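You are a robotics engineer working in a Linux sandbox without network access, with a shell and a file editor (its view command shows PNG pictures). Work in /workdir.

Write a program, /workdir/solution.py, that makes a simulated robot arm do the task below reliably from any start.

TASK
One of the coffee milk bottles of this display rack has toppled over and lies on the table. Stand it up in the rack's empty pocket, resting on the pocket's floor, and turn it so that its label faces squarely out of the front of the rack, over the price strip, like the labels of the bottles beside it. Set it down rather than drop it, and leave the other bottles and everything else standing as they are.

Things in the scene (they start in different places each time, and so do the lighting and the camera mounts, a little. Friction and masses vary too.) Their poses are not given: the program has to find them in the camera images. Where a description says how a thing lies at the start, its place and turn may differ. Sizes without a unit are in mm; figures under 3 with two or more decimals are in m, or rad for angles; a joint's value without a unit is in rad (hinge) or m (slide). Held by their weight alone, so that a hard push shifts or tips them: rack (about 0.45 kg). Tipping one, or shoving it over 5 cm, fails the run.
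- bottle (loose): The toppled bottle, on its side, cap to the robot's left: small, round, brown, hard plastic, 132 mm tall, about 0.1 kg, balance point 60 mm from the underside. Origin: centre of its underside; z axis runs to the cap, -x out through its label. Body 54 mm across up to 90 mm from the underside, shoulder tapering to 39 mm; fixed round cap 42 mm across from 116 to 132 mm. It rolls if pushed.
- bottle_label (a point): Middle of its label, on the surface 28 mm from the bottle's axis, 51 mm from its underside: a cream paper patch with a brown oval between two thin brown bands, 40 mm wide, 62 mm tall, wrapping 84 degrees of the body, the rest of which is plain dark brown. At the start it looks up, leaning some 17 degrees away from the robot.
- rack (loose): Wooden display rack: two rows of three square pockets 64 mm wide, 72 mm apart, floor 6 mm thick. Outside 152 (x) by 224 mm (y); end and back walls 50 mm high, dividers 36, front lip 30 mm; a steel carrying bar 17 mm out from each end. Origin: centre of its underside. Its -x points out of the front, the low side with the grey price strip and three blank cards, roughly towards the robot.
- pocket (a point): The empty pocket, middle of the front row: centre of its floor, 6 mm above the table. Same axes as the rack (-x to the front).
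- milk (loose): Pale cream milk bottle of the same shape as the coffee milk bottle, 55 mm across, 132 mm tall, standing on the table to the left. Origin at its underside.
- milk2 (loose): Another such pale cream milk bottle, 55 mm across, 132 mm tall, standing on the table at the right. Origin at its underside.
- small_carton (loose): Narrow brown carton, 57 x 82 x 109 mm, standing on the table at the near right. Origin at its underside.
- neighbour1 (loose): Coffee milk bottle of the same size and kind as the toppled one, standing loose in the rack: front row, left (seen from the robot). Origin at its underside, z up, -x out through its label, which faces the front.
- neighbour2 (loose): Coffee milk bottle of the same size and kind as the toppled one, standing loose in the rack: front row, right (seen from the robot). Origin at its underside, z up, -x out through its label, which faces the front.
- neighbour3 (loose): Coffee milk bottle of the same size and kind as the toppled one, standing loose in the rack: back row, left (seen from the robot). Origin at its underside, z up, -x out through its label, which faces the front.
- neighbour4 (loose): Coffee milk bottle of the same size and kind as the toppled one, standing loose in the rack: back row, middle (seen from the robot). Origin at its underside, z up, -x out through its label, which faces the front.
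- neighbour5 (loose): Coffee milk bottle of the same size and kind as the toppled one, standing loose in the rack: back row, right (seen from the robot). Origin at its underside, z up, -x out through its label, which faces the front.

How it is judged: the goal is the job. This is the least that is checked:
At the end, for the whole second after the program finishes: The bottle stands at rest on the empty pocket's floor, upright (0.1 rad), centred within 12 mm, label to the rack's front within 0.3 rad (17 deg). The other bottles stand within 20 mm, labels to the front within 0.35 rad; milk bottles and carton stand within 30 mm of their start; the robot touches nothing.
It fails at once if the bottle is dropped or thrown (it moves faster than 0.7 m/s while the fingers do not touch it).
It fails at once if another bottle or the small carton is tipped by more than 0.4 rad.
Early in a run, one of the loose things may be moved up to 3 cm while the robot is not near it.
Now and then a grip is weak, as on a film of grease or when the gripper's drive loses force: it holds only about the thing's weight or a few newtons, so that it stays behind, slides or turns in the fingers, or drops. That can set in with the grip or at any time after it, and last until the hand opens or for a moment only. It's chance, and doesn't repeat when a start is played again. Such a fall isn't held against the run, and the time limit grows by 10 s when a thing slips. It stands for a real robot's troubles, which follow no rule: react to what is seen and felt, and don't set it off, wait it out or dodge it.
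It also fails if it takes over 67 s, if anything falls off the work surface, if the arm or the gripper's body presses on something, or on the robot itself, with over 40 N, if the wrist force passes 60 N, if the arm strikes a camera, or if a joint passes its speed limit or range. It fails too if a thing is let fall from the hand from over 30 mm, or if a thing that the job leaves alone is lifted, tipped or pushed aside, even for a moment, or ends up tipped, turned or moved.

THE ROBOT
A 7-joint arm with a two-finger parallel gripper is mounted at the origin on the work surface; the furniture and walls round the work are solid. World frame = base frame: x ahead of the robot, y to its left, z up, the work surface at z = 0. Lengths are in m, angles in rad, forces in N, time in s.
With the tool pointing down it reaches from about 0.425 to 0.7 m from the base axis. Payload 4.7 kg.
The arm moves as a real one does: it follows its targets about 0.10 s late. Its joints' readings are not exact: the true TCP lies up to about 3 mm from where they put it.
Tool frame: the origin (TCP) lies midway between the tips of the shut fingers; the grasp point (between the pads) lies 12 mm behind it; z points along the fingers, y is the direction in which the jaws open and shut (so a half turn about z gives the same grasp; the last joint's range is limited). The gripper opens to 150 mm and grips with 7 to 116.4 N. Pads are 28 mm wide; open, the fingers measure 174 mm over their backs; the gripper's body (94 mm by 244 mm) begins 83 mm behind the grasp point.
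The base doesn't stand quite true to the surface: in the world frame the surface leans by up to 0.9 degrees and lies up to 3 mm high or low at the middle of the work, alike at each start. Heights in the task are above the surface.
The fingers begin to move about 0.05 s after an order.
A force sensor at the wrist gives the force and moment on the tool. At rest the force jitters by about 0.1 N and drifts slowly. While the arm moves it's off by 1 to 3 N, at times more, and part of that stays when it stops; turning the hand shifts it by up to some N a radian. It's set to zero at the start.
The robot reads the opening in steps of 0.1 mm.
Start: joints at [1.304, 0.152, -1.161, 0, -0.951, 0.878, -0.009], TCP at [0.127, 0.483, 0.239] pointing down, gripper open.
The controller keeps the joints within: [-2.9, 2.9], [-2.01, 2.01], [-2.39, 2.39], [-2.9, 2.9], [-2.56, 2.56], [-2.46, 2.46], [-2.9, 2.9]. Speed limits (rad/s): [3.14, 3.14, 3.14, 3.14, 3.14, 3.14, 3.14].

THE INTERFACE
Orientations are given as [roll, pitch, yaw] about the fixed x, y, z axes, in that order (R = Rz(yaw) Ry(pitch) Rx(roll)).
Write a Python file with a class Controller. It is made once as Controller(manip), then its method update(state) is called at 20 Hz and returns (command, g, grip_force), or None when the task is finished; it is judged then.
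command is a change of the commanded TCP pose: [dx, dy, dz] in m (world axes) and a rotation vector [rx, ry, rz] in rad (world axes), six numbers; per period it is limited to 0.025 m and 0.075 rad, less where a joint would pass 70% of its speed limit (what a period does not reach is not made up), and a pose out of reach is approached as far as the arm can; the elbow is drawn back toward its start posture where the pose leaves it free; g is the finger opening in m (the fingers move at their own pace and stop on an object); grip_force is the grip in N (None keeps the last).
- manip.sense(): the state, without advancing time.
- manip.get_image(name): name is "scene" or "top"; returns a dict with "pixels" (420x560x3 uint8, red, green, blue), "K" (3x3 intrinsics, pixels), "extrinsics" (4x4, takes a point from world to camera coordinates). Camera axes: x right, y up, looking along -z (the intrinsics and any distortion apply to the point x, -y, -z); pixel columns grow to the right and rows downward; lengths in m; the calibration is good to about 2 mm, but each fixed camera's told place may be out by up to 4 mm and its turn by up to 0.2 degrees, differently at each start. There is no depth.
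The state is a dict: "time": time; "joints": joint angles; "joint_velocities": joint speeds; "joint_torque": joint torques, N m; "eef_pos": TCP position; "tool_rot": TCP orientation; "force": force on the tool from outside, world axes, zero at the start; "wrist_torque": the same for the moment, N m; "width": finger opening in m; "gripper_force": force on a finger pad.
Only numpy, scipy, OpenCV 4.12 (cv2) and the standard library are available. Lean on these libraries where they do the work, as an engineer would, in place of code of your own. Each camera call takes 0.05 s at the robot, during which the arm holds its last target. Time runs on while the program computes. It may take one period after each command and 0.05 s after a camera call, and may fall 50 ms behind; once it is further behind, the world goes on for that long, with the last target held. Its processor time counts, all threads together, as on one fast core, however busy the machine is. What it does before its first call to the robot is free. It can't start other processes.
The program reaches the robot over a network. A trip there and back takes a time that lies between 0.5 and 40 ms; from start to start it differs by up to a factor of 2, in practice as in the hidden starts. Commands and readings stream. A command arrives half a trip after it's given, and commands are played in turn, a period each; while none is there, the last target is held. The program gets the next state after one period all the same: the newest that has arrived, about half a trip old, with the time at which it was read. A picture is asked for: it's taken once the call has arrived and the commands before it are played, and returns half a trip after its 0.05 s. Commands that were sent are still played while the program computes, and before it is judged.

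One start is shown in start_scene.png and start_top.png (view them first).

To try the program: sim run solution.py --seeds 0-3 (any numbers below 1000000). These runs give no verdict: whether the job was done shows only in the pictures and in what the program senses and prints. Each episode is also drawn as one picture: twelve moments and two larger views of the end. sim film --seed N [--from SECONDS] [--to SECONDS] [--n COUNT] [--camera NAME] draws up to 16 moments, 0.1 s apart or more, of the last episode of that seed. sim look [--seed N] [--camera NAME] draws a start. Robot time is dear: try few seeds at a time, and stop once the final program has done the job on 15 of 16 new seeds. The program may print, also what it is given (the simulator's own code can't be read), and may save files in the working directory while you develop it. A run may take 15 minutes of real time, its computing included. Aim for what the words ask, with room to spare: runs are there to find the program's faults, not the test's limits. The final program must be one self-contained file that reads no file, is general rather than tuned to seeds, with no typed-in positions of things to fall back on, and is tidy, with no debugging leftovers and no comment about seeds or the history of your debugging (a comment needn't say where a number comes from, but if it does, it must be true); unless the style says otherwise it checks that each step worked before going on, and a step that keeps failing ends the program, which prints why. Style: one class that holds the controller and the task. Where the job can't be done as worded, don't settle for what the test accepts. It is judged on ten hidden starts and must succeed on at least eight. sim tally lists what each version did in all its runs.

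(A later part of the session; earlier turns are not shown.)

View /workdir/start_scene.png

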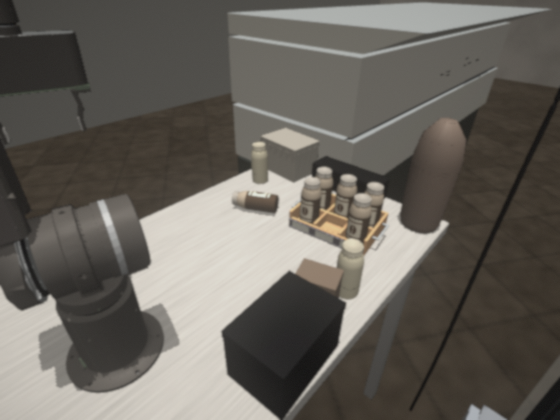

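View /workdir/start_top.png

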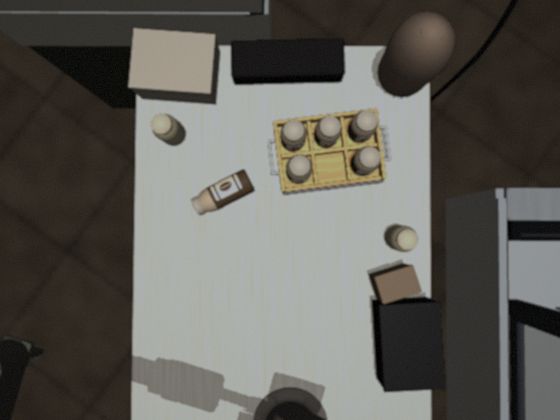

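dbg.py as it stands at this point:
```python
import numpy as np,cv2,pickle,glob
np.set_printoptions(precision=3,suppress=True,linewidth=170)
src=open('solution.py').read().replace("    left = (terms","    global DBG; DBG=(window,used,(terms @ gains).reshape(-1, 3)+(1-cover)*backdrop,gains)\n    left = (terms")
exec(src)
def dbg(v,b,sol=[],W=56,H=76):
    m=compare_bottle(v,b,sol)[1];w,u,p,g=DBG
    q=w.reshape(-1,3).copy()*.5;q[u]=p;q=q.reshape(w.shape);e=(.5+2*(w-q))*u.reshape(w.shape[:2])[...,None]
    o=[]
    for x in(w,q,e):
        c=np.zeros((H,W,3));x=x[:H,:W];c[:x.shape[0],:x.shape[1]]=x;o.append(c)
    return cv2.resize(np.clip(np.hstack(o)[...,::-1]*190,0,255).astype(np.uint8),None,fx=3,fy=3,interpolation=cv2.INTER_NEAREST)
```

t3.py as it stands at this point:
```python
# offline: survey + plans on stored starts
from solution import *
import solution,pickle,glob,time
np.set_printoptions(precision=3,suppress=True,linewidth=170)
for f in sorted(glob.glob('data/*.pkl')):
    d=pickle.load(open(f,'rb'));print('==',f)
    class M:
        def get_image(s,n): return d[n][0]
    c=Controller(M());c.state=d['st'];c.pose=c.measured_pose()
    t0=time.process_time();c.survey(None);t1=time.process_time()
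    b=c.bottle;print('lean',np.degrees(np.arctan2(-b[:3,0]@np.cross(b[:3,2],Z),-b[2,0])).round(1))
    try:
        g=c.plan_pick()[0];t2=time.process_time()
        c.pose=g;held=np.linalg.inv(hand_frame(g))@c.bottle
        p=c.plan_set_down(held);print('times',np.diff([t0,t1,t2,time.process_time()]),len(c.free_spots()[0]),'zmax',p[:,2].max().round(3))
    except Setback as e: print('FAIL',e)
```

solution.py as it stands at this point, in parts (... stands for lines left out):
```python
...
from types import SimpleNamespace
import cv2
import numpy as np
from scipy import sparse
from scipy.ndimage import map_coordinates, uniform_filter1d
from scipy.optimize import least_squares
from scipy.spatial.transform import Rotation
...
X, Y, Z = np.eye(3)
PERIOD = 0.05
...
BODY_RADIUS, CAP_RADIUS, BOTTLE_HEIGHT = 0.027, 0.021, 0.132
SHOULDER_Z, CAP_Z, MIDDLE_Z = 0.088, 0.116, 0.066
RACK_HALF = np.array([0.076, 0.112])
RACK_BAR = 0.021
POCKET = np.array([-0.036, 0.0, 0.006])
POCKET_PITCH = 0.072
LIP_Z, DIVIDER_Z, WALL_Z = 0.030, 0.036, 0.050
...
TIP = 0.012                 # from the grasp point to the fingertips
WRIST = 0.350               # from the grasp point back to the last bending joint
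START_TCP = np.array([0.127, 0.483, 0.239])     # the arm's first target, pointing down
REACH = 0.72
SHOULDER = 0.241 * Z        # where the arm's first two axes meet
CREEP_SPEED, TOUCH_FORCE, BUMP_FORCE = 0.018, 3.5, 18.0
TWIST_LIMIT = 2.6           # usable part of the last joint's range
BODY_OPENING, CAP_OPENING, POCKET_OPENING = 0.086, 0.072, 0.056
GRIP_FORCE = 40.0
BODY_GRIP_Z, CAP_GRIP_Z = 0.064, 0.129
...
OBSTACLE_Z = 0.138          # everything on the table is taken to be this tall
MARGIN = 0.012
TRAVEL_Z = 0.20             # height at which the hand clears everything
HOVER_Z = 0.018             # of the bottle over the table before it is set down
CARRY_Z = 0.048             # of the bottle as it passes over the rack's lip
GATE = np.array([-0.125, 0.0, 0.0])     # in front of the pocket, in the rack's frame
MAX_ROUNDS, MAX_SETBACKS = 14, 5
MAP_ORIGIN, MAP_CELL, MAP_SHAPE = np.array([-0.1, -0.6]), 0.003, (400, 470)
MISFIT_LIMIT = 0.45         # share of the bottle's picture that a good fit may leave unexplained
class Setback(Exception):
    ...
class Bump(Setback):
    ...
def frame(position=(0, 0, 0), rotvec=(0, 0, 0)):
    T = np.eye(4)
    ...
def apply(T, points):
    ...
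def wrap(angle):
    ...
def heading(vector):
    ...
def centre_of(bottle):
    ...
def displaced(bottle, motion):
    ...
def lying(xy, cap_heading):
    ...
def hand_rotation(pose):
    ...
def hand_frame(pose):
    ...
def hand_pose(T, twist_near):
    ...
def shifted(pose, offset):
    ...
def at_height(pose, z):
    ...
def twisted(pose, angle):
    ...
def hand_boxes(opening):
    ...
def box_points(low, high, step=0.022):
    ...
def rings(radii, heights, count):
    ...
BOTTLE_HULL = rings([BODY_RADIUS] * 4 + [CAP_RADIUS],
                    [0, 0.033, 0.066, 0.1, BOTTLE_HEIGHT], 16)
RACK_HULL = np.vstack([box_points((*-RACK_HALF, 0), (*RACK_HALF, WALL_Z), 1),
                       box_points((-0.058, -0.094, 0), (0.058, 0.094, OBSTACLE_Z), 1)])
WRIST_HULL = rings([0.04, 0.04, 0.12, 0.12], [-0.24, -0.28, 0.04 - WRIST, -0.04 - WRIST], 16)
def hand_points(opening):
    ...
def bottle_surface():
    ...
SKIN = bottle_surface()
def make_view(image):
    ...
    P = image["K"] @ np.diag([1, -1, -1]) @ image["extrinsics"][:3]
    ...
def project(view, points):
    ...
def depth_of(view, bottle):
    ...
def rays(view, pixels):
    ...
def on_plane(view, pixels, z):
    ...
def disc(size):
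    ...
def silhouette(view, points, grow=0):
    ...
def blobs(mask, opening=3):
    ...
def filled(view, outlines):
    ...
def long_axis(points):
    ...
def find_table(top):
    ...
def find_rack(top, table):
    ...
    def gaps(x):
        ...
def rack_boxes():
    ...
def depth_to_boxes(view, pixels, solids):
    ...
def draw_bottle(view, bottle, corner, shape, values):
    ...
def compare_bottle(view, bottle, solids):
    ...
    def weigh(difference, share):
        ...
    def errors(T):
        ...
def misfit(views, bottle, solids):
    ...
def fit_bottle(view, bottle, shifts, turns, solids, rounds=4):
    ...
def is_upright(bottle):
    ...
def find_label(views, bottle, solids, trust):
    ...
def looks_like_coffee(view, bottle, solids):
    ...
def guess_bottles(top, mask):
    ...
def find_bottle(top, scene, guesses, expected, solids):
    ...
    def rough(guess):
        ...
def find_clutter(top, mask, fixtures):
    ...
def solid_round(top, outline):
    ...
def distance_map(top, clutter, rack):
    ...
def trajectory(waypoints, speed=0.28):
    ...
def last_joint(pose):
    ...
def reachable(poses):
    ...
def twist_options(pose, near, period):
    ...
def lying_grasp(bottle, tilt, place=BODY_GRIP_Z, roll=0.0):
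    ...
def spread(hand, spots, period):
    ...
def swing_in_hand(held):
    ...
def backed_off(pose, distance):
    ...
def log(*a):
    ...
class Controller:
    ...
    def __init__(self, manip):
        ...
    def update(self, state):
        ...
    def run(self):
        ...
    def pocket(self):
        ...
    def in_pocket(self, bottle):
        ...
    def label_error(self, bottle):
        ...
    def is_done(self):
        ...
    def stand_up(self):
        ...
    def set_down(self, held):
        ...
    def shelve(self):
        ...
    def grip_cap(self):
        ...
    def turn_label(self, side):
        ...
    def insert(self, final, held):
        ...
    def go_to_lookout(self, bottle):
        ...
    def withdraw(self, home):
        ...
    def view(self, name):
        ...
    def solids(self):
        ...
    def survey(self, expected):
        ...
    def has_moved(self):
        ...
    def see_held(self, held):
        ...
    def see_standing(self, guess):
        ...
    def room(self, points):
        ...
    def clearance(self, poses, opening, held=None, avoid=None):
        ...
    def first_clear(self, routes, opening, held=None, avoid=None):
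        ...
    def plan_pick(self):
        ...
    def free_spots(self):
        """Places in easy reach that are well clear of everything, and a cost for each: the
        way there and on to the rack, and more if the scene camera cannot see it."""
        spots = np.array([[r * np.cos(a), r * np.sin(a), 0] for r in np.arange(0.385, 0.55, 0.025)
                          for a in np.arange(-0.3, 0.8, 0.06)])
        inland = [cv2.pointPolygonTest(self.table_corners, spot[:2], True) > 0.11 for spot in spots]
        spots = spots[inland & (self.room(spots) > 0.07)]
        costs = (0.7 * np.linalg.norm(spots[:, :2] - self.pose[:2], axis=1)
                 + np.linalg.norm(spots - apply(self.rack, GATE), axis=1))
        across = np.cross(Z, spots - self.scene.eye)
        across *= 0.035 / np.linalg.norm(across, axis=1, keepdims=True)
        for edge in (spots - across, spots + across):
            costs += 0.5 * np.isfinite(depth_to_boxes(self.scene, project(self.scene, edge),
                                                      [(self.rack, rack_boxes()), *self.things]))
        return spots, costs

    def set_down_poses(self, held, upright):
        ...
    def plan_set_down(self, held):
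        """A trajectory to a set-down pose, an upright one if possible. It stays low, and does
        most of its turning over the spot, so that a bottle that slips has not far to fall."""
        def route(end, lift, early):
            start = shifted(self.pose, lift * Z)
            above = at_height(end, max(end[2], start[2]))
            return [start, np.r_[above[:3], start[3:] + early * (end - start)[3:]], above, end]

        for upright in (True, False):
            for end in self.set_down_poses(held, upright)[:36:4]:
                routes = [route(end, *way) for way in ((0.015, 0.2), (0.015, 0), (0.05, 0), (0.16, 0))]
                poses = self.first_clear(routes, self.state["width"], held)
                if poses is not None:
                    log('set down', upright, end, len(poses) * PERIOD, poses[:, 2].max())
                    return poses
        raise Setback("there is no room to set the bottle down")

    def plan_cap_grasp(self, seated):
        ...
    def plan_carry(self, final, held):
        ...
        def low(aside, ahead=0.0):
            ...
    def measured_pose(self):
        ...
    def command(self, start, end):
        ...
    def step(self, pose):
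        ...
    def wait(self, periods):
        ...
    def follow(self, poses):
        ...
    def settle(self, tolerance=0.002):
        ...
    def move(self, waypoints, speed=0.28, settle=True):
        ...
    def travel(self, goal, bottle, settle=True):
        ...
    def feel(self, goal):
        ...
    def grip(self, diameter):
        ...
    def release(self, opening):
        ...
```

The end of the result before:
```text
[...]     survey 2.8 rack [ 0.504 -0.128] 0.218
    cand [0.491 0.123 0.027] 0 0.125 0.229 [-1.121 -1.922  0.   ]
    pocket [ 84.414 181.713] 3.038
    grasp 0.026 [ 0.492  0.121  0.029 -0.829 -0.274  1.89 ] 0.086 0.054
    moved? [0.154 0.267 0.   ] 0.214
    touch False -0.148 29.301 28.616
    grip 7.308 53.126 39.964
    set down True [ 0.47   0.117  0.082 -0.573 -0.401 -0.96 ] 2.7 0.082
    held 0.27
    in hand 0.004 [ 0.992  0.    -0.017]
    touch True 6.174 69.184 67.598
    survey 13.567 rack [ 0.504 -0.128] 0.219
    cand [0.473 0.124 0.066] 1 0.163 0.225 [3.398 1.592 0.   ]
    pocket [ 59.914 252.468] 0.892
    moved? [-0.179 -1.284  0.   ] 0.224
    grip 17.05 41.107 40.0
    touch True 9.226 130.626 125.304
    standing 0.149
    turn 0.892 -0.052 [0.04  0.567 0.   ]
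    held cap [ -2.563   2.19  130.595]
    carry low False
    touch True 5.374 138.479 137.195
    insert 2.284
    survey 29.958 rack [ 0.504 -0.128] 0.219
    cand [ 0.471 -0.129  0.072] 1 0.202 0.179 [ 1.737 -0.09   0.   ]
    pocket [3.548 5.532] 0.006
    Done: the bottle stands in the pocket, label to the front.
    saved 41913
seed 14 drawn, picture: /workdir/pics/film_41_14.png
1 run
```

```bash
cd /workdir; cat > t9.py <<'E'
import dbg as D
from dbg import *
D.log=lambda *a:None
for f in 't38205','t42651':
    d=pickle.load(open(f'data/{f}.pkl','rb'))
    class M:
        def get_image(s,n): return d[n][0]
    c=Controller(M());c.state=d['st'];c.pose=c.measured_pose();c.survey(None)
    g=c.plan_pick()[0];c.pose=g;held=np.linalg.inv(hand_frame(g))@c.bottle
    end=c.set_down_poses(held,True)[0]
    for early in(.2,0):
        st=shifted(g,.015*Z);P=trajectory([g,st,np.r_[end[:3],st[3:]+early*(end-st)[3:]],end])[::2]
        print(c.clearance(P,.054,held));print(reachable(P)*1)
        print(np.array([apply(hand_frame(p),hand_points(.054))[:,2].min() for p in P]));print(np.array([apply(hand_frame(p)@held,BOTTLE_HULL)[:,2].min() for p in P]))
        print(np.array([apply(hand_frame(p),hand_points(.15))[:,2].min() for p in P]))
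E
python3 t9.py
```

View /workdir/pics/film_39_12.png

```text
[0.095 0.094 0.09  0.084 0.069 0.062 0.062 0.05  0.045 0.045 0.044 0.046 0.049 0.053 0.057 0.057 0.055 0.054 0.053 0.053 0.054 0.055 0.055 0.057 0.058 0.058]
[1 1 1 1 1 1 1 1 1 1 1 1 1 1 1 1 1 1 1 1 1 1 1 1 1 1]
[0.011 0.014 0.021 0.029 0.035 0.04  0.045 0.047 0.047 0.045 0.045 0.045 0.045 0.046 0.045 0.045 0.045 0.046 0.048 0.05  0.053 0.056 0.059 0.062 0.063 0.064]
[0.    0.003 0.012 0.022 0.03  0.037 0.042 0.044 0.042 0.039 0.035 0.032 0.028 0.024 0.021 0.018 0.016 0.014 0.013 0.012 0.013 0.014 0.015 0.017 0.018 0.018]
[0.011 0.013 0.019 0.025 0.026 0.027 0.028 0.026 0.022 0.018 0.015 0.013 0.013 0.013 0.013 0.014 0.016 0.02  0.024 0.031 0.038 0.046 0.054 0.06  0.063 0.064]
[0.095 0.094 0.089 0.079 0.07  0.061 0.051 0.047 0.044 0.044 0.046 0.046 0.045 0.045 0.044 0.046 0.049 0.053 0.057 0.057 0.055 0.054 0.053 0.053 0.054 0.055 0.055 0.057
 0.058 0.058]
[1 1 1 1 1 1 1 1 1 1 1 1 1 1 1 1 1 1 1 1 1 1 1 1 1 1 1 1 1 1]
[0.011 0.014 0.022 0.033 0.042 0.05  0.057 0.06  0.058 0.055 0.051 0.049 0.047 0.046 0.045 0.045 0.045 0.046 0.045 0.045 0.045 0.046 0.047 0.05  0.052 0.055 0.059 0.062
 0.063 0.064]
[0.    0.003 0.012 0.022 0.031 0.04  0.047 0.052 0.052 0.05  0.048 0.046 0.043 0.039 0.035 0.032 0.029 0.025 0.021 0.018 0.016 0.014 0.013 0.013 0.013 0.014 0.015 0.017
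 0.018 0.018]
[0.011 0.014 0.022 0.033 0.042 0.05  0.057 0.057 0.051 0.042 0.035 0.028 0.022 0.018 0.015 0.013 0.013 0.013 0.013 0.013 0.016 0.019 0.024 0.03  0.037 0.045 0.053 0.06
 0.063 0.064]
[0.148 0.147 0.14  0.123 0.104 0.083 0.061 0.047 0.049 0.052 0.    0.    0.    0.    0.    0.    0.066 0.069 0.072 0.069 0.068 0.067 0.066 0.067 0.066 0.068 0.069 0.068
 0.066 0.065 0.064]
[1 1 1 1 1 1 1 1 1 1 0 0 0 0 0 0 1 1 1 1 1 1 1 1 1 1 1 1 1 1 1]
[0.011 0.014 0.02  0.028 0.032 0.035 0.039 0.043 0.046 0.047 0.047 0.045 0.045 0.044 0.044 0.045 0.046 0.045 0.044 0.044 0.045 0.045 0.047 0.049 0.051 0.053 0.056 0.059
 0.062 0.063 0.064]
[0.    0.003 0.011 0.02  0.026 0.031 0.036 0.04  0.044 0.046 0.044 0.041 0.038 0.035 0.032 0.029 0.026 0.023 0.02  0.018 0.016 0.014 0.013 0.013 0.012 0.013 0.014 0.015
 0.017 0.018 0.018]
[0.011 0.013 0.019 0.024 0.026 0.026 0.026 0.027 0.028 0.026 0.022 0.018 0.015 0.013 0.012 0.011 0.012 0.011 0.012 0.013 0.015 0.018 0.022 0.027 0.033 0.039 0.046 0.054
 0.06  0.063 0.064]
[0.148 0.147 0.14  0.122 0.103 0.084 0.066 0.047 0.036 0.    0.    0.    0.    0.    0.    0.    0.    0.    0.    0.    0.    0.066 0.069 0.071 0.069 0.067 0.067 0.066
 0.067 0.066 0.068 0.069 0.068 0.066 0.065 0.064]
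[1 1 1 1 1 1 1 1 1 0 0 0 0 0 0 0 0 0 0 0 0 1 1 1 1 1 1 1 1 1 1 1 1 1 1 1]
[0.011 0.014 0.021 0.03  0.037 0.043 0.048 0.054 0.059 0.061 0.059 0.056 0.053 0.051 0.048 0.047 0.045 0.045 0.044 0.044 0.045 0.046 0.045 0.044 0.044 0.045 0.046 0.047
 0.049 0.051 0.054 0.056 0.06  0.062 0.063 0.064]
[0.    0.003 0.011 0.02  0.026 0.032 0.038 0.044 0.049 0.052 0.053 0.052 0.05  0.048 0.047 0.044 0.041 0.038 0.035 0.032 0.029 0.025 0.023 0.02  0.018 0.016 0.014 0.013
 0.013 0.012 0.013 0.014 0.015 0.017 0.018 0.018]
[0.011 0.014 0.021 0.03  0.037 0.043 0.048 0.054 0.059 0.058 0.053 0.046 0.039 0.033 0.027 0.022 0.018 0.015 0.013 0.011 0.011 0.012 0.011 0.012 0.013 0.015 0.019 0.023
 0.028 0.034 0.04  0.047 0.054 0.06  0.063 0.064]
```

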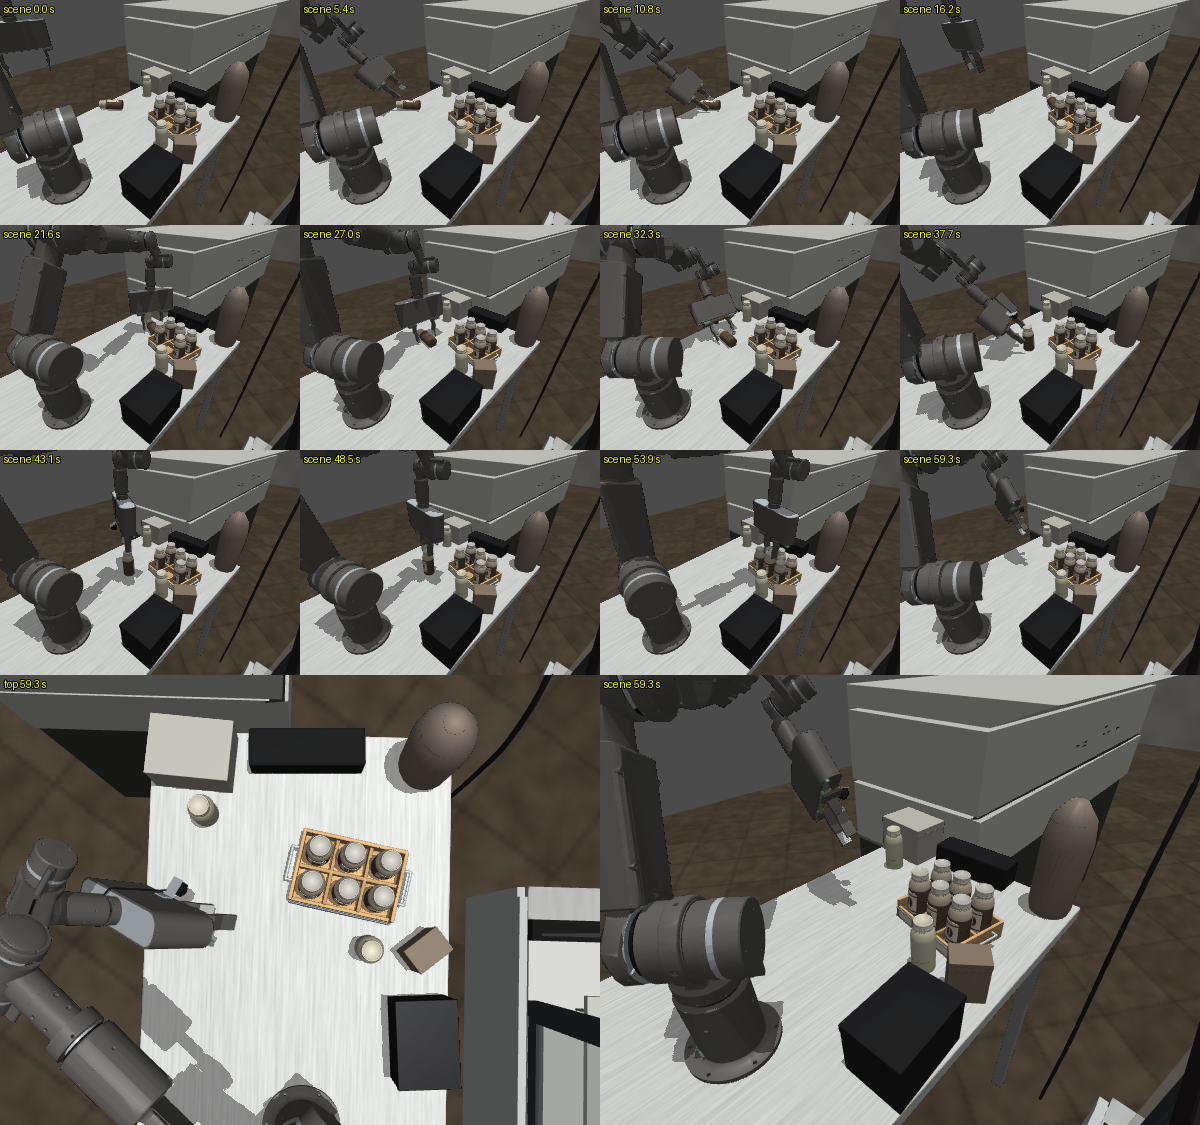

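```bash
cd /workdir; python3 - <<'E'
s=open('solution.py').read()
def rep(a,b,n=1):
    global s
    assert s.count(a)>=1,a
    s=s.replace(a,b)
def between(a,b,new):
    global s
    i=s.index(a);j=s.index(b,i);s=s[:i]+new+s[j:]
between("        def route(end","        raise Setback(\"there is no room to set",'''        def route(end, lift, early):
            start = shifted(self.pose, lift * Z)
            over = np.r_[end[:3], start[3:] + early * (end - start)[3:]]
            return [start, at_height(over, max(end[2], start[2])), over, end]

        for upright in (True, False):
            ends = self.set_down_poses(held, upright)[:40:3]
            for ways in ([(0.015, 0.2), (0.015, 0.6)], [(0.05, 0)], [(0.16, 0), (0.16, 1)]):
                poses = self.first_clear((route(end, *way) for end in ends for way in ways),
                                         self.state["width"], held)
                if poses is not None:
                    log('set down', upright, poses[-1], len(poses) * PERIOD, poses[:, 2].max())
                    return poses
''')
rep("np.arange(0.385, 0.55, 0.025)","np.arange(0.40, 0.56, 0.025)")
open('solution.py','w').write(s)
E
sed -i "s/c.pose=g;/c.pose=g;c.state=dict(c.state,width=.054);/" t3.py; OMP_NUM_THREADS=1 python3 t3.py | grep -e "set down" -e FAIL -e Error -e times | paste - - | cut -c1-130
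sed -i 's/\*.008/*.013/' f_rim.py
i=15; for m in spin stay gate rim; do sim run f_$m.py --seeds $i > o_$m.txt; i=$((i+1)); done; for m in spin stay gate rim; do echo "#### $m"; grep -v -e clutter -e coffee o_$m.txt; done
```

```text
set down True [ 0.448  0.029  0.082 -0.644 -0.451 -0.96 ] 2.75 0.082	times [0.838 0.003 0.021] 61 zmax 0.082
set down False [0.469 0.174 0.047 0.16  0.058 1.92 ] 1.15 0.047	times [0.586 0.024 0.032] 42 zmax 0.047
set down False [ 0.468  0.083  0.047 -0.002 -0.001  1.92 ] 0.8 0.047	times [0.859 0.025 0.04 ] 61 zmax 0.047
set down True [ 0.405  0.127  0.082 -0.641 -0.449 -0.96 ] 2.6 0.082	times [0.721 0.003 0.014] 31 zmax 0.082
set down True [ 0.398  0.209  0.082 -0.641 -0.449 -0.96 ] 2.55 0.082	times [0.68  0.003 0.01 ] 19 zmax 0.082
set down True [ 0.412  0.103  0.082 -0.644 -0.451 -0.96 ] 2.75 0.082	times [0.603 0.003 0.016] 43 zmax 0.082
set down True [ 0.421  0.053  0.082 -0.644 -0.451 -0.96 ] 2.7 0.082	times [0.691 0.003 0.016] 42 zmax 0.082
set down False [ 0.43   0.131  0.047 -0.001 -0.     1.658] 1.05 0.047	times [0.663 0.019 0.03 ] 56 zmax 0.047
set down False [ 0.384  0.185  0.047 -0.327 -0.119  1.92 ] 1.3 0.047	times [0.805 0.114 0.033] 42 zmax 0.047
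set down False [0.437 0.105 0.047 0.    0.    1.658] 0.8 0.047	times [0.735 0.02  0.031] 48 zmax 0.047
set down True [ 0.421  0.053  0.082 -0.644 -0.451 -0.96 ] 2.65 0.082	times [0.79  0.004 0.024] 65 zmax 0.082
set down True [ 0.448  0.029  0.082 -0.644 -0.451 -0.96 ] 2.55 0.082	times [0.827 0.004 0.028] 77 zmax 0.082
set down True [ 0.46   0.115  0.082 -0.644 -0.451 -0.96 ] 2.7 0.082	times [0.845 0.004 0.016] 44 zmax 0.082
set down True [ 0.387  0.097  0.082 -0.643 -0.451 -0.96 ] 3.1 0.082	times [0.817 0.003 0.014] 33 zmax 0.082
set down True [ 0.397  0.151  0.082 -0.644 -0.451 -0.96 ] 2.55 0.082	times [0.769 0.003 0.016] 39 zmax 0.082
set down False [0.457 0.202 0.047 0.658 0.239 1.92 ] 0.95 0.047	times [0.771 0.037 0.033] 55 zmax 0.047
set down True [ 0.387  0.175  0.082 -0.64  -0.448 -0.96 ] 2.7 0.082	times [0.744 0.003 0.013] 21 zmax 0.082
set down False [0.454 0.138 0.047 0.518 0.045 1.658] 1.1 0.047	times [0.641 0.031 0.031] 52 zmax 0.047
set down True [ 0.421  0.053  0.082 -0.641 -0.449 -0.96 ] 2.65 0.082	times [0.735 0.003 0.02 ] 64 zmax 0.082
set down False [0.438 0.105 0.047 0.328 0.119 1.92 ] 0.8 0.047	times [0.783 0.028 0.032] 61 zmax 0.047
set down True [ 0.412  0.103  0.082 -0.641 -0.449 -0.96 ] 2.6 0.082	times [0.741 0.003 0.016] 37 zmax 0.082
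set down False [ 0.411  0.182  0.047 -0.004  0.001  1.396] 0.65 0.047	times [0.689 0.021 0.021] 30 zmax 0.047
set down True [ 0.387  0.097  0.082 -0.641 -0.449 -0.96 ] 2.7 0.082	times [0.744 0.004 0.016] 30 zmax 0.082
set down False [ 0.47   0.049  0.047 -0.004 -0.     1.658] 1.15 0.047	times [0.781 0.031 0.031] 55 zmax 0.047
#### spin
seed 15: ran (19.99 s, 3.78 s of it while the program computed)
  peaks (forces smoothed over 0.04 s; joint_speed as a share of its limit): {'wrist_N': 4.42, 'joint_speed': 0.46}
  printed:
    survey 0.0 rack [ 0.528 -0.081] -0.272
    cand [0.412 0.135 0.027] 0 0.163 0.226 [-1.25  -6.103  0.   ]
    survey 2.758 rack [ 0.528 -0.081] -0.271
    cand [0.412 0.135 0.027] 0 0.165 0.227 [-1.274 -6.118  0.   ]
    pocket [-105.079  118.096] 2.698
    grasp 0.063 [ 0.412  0.133  0.029 -0.773 -0.14   1.75 ] 0.086 0.054
    moved? [0.002 0.093 0.   ] 0.23
    touch False 0.222 29.488 27.935
    grip 7.075 53.126 39.981
    set down True [ 0.412  0.103  0.082 -0.641 -0.449 -0.96 ] 2.6 0.082
    Setback at 9.7 s: the bottle has slipped from the fingers.
    survey 12.475 rack [ 0.528 -0.081] -0.272
    cand [0.492 0.075 0.027] 0 0.112 0.124 [ 0.281 -8.422  0.   ]
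    pocket [-101.28   113.814] -1.987
    grasp 0.005
    Setback at 12.5 s: there is no room to grip the bottle.
    survey 13.783 rack [ 0.528 -0.081] -0.271
    cand [0.492 0.075 0.027] 0 0.113 0.124 [ 0.292 -8.398  0.   ]
    pocket [-101.27  113.85] -1.986
    grasp 0.005
    Setback at 13.8 s: there is no room to grip the bottle.
    survey 15.117 rack [ 0.528 -0.081] -0.271
    cand [0.492 0.075 0.027] 0 0.112 0.124 [ 0.284 -8.416  0.   ]
    pocket [-101.275  113.854] -1.986
    grasp 0.005
    Setback at 15.1 s: there is no room to grip the bottle.
    survey 16.558 rack [ 0.528 -0.081] -0.271
    cand [0.492 0.075 0.027] 0 0.113 0.123 [ 0.317 -8.424  0.   ]
    pocket [-101.301  113.814] -1.986
    grasp 0.005
    Setback at 16.6 s: there is no room to grip the bottle.
    survey 17.992 rack [ 0.528 -0.081] -0.272
    cand [0.492 0.075 0.027] 0 0.111 0.123 [ 0.302 -8.394  0.   ]
    pocket [-101.307  113.786] -1.987
    grasp 0.005
    Setback at 18.0 s: there is no room to grip the bottle.
    Stopped: there is no room to grip the bottle, and cannot recover.
    saved 688
seed 15 drawn, picture: /workdir/pics/film_42_15.png
1 run
#### stay
seed 16: ran (12.93 s, 2.41 s of it while the program computed)
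  peaks (forces smoothed over 0.04 s; joint_speed as a share of its limit): {'wrist_N': 5.5, 'joint_speed': 0.31}
  printed:
    survey 0.0 rack [ 0.519 -0.073] -0.09
    cand [0.453 0.173 0.027] 0 0.166 0.246 [1.316 2.769 0.   ]
    survey 2.725 rack [ 0.519 -0.073] -0.09
    cand [0.447 0.155 0.027] 0 0.164 0.238 [1.328 2.795 0.   ]
    pocket [-63.583 155.472] -3.022
    grasp 0.041 [0.446 0.153 0.029 0.    0.    1.376] 0.086 0.054
    moved? [0.329 0.446 0.   ] 0.276
    touch False -0.16 28.597 27.491
    grip 7.708 53.126 40.0
    set down False [ 0.388  0.171  0.047 -0.005  0.001  1.396] 0.7 0.047
    held 0.373
    held 0.319
    in hand 2.206 [-8.021  0.    -4.987]
    set down True [ 0.386  0.164  0.09  -0.634  0.112  1.396] 1.2 0.091
    held 0.503
    held 0.399
    in hand 1.775 [-13.517  -3.725 -36.654]
    Setback at 11.0 s: there is no room to set the bottle down.
    Stopped: there is no room to set the bottle down, and cannot recover.
    saved 81655
seed 16 drawn, picture: /workdir/pics/film_43_16.png
1 run
#### gate
seed 17: ran (45.0 s, 2.94 s of it while the program computed)
  peaks (forces smoothed over 0.04 s; joint_speed as a share of its limit): {'wrist_N': 7.4, 'joint_speed': 0.47}
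  printed:
    survey 0.0 rack [ 0.618 -0.032] -0.08
    cand [0.392 0.214 0.027] 0 0.114 0.217 [ 1.202 -1.208 -0.   ]
    survey 2.708 rack [ 0.618 -0.032] -0.08
    cand [0.392 0.214 0.027] 0 0.113 0.199 [ 1.512 -1.046  0.   ]
    pocket [-202.656  160.811] 3.052
    grasp 0.077 [ 0.392  0.212  0.029 -0.785 -0.015  1.59 ] 0.086 0.054
    moved? [  0.609 -16.223   0.   ] 0.193
    survey 5.867 rack [ 0.618 -0.032] -0.08
    cand [0.393 0.197 0.027] 0 0.112 0.202 [ 1.364 -0.999  0.   ]
    pocket [-200.613  144.039] 3.052
    grasp 0.077 [ 0.393  0.195  0.029 -0.785 -0.015  1.59 ] 0.086 0.054
    moved? [0.004 0.028 0.   ] 0.176
    touch False 0.064 28.873 28.57
    grip 10.442 53.227 39.963
    set down True [ 0.421  0.053  0.082 -0.641 -0.449 -0.96 ] 2.6 0.082
    held 0.172
    in hand 0.029 [-2.103 -0.    -2.423]
    touch True 6.791 65.432 63.106
    survey 17.042 rack [ 0.618 -0.032] -0.08
    cand [0.421 0.055 0.066] 1 0.184 0.132 [3.464 0.69  0.   ]
    pocket [-167.291   70.723] 0.563
    moved? [0.4   0.545 0.   ] 0.112
    grip 20.617 41.107 40.003
    touch False 2.664 124.037 121.701
    standing 0.11
    turn 0.563 -0.024 [0.704 1.03  0.   ]
    held cap [ -0.462   0.462 122.665]
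    carry low True
    Setback at 25.5 s: the bottle has slipped from the fingers.
    survey 28.583 rack [ 0.618 -0.032] -0.08
    cand [ 0.507 -0.056  0.066] 1 0.235 0.153 [1.905 2.793 0.   ]
    pocket [-72.595 -33.212] 0.205
    moved? [0.275 0.124 0.   ] 0.162
    grip 33.5 41.208 39.999
    touch True 8.865 128.427 124.401
    standing 0.127
    turn 0.205 0.017 [ 0.996 -0.356  0.   ]
    held cap [  0.313  -0.86  128.381]
    carry low True
    touch True 8.799 134.343 133.181
    insert 0.361
    survey 43.258 rack [ 0.618 -0.032] -0.08
    cand [ 0.581 -0.027  0.072] 1 0.178 0.151 [3.462 1.308 0.   ]
    pocket [-1.877  1.406] 0.008
    Done: the bottle stands in the pocket, label to the front.
    saved 63406
seed 17 drawn, picture: /workdir/pics/film_44_17.png
1 run
#### rim
seed 18: ran (57.27 s, 2.77 s of it while the program computed)
  peaks (forces smoothed over 0.04 s; joint_speed as a share of its limit): {'wrist_N': 14.83, 'joint_speed': 0.42}
  printed:
    survey 0.0 rack [ 0.555 -0.072] -0.25
    cand [0.568 0.252 0.027] 0 0.116 0.237 [-0.849 -8.301 -0.   ]
    survey 2.817 rack [ 0.555 -0.072] -0.25
    cand [0.571 0.282 0.027] 0 0.114 0.172 [-1.044 -9.058  0.   ]
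    pocket [  8.836 298.019] 2.379
    grasp 0.057 [ 0.54   0.337  0.029 -0.306 -0.168  2.074] 0.072 0.042
    moved? [-0.179 -0.205  0.   ] 0.169
    touch False -0.181 28.627 27.46
    grip 7.7 41.309 40.0
    set down False [ 0.372  0.131  0.047 -0.326 -0.119  1.92 ] 1.55 0.047
    held 0.18
    in hand 0.029 [ 3.347 -0.     0.663]
    touch True 4.895 27.483 26.222
    survey 13.417 rack [ 0.555 -0.072] -0.25
    cand [0.397 0.076 0.027] 0 0.117 0.227 [-3.852 -9.048  0.   ]
    pocket [-118.369   48.469] 2.568
    grasp 0.055 [ 0.397  0.074  0.029 -0.746 -0.247  1.89 ] 0.086 0.054
    moved? [0.108 0.086 0.   ] 0.212
    touch False -0.294 29.326 28.578
    grip 18.2 53.025 39.957
    set down True [ 0.393  0.073  0.082 -0.739 -0.269 -1.222] 2.85 0.082
    held 0.226
    in hand 0.049 [0.773 0.    5.629]
    touch True 4.838 67.992 65.798
    survey 24.642 rack [ 0.555 -0.072] -0.25
    cand [0.399 0.078 0.066] 1 0.155 0.2 [-1.099 -6.389  0.   ]
    pocket [-151.818  106.618] 0.601
    moved? [-0.621 -0.98   0.   ] 0.178
    grip 28.275 41.107 40.007
    touch True 10.611 128.669 124.408
    standing 0.186
    turn 0.601 -0.02 [ 1.447 -0.476  0.   ]
    held cap [ -5.217   2.482 128.647]
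    carry low True
    touch True 5.518 165.738 163.147
    insert 31.491
    held 0.123
    swung 0.021
    touch True 5.455 165.77 163.147
    insert 31.523
    touch True 4.583 165.744 162.247
    insert 31.497
    touch True 5.846 165.783 163.147
    insert 31.536
    touch True 3.657 165.428 162.247
    insert 31.181
    touch True 5.566 165.785 163.147
    insert 31.538
    touch True 7.778 165.255 161.347
    insert 31.008
    touch True 5.011 165.485 163.147
    insert 31.238
    touch True 5.204 165.745 162.247
    insert 31.498
    Setback at 56.0 s: the bottle does not go into the pocket.
    Stopped: the bottle does not go into the pocket, and cannot recover.
    saved 12679
seed 18 drawn, picture: /workdir/pics/film_45_18.png
1 run
```

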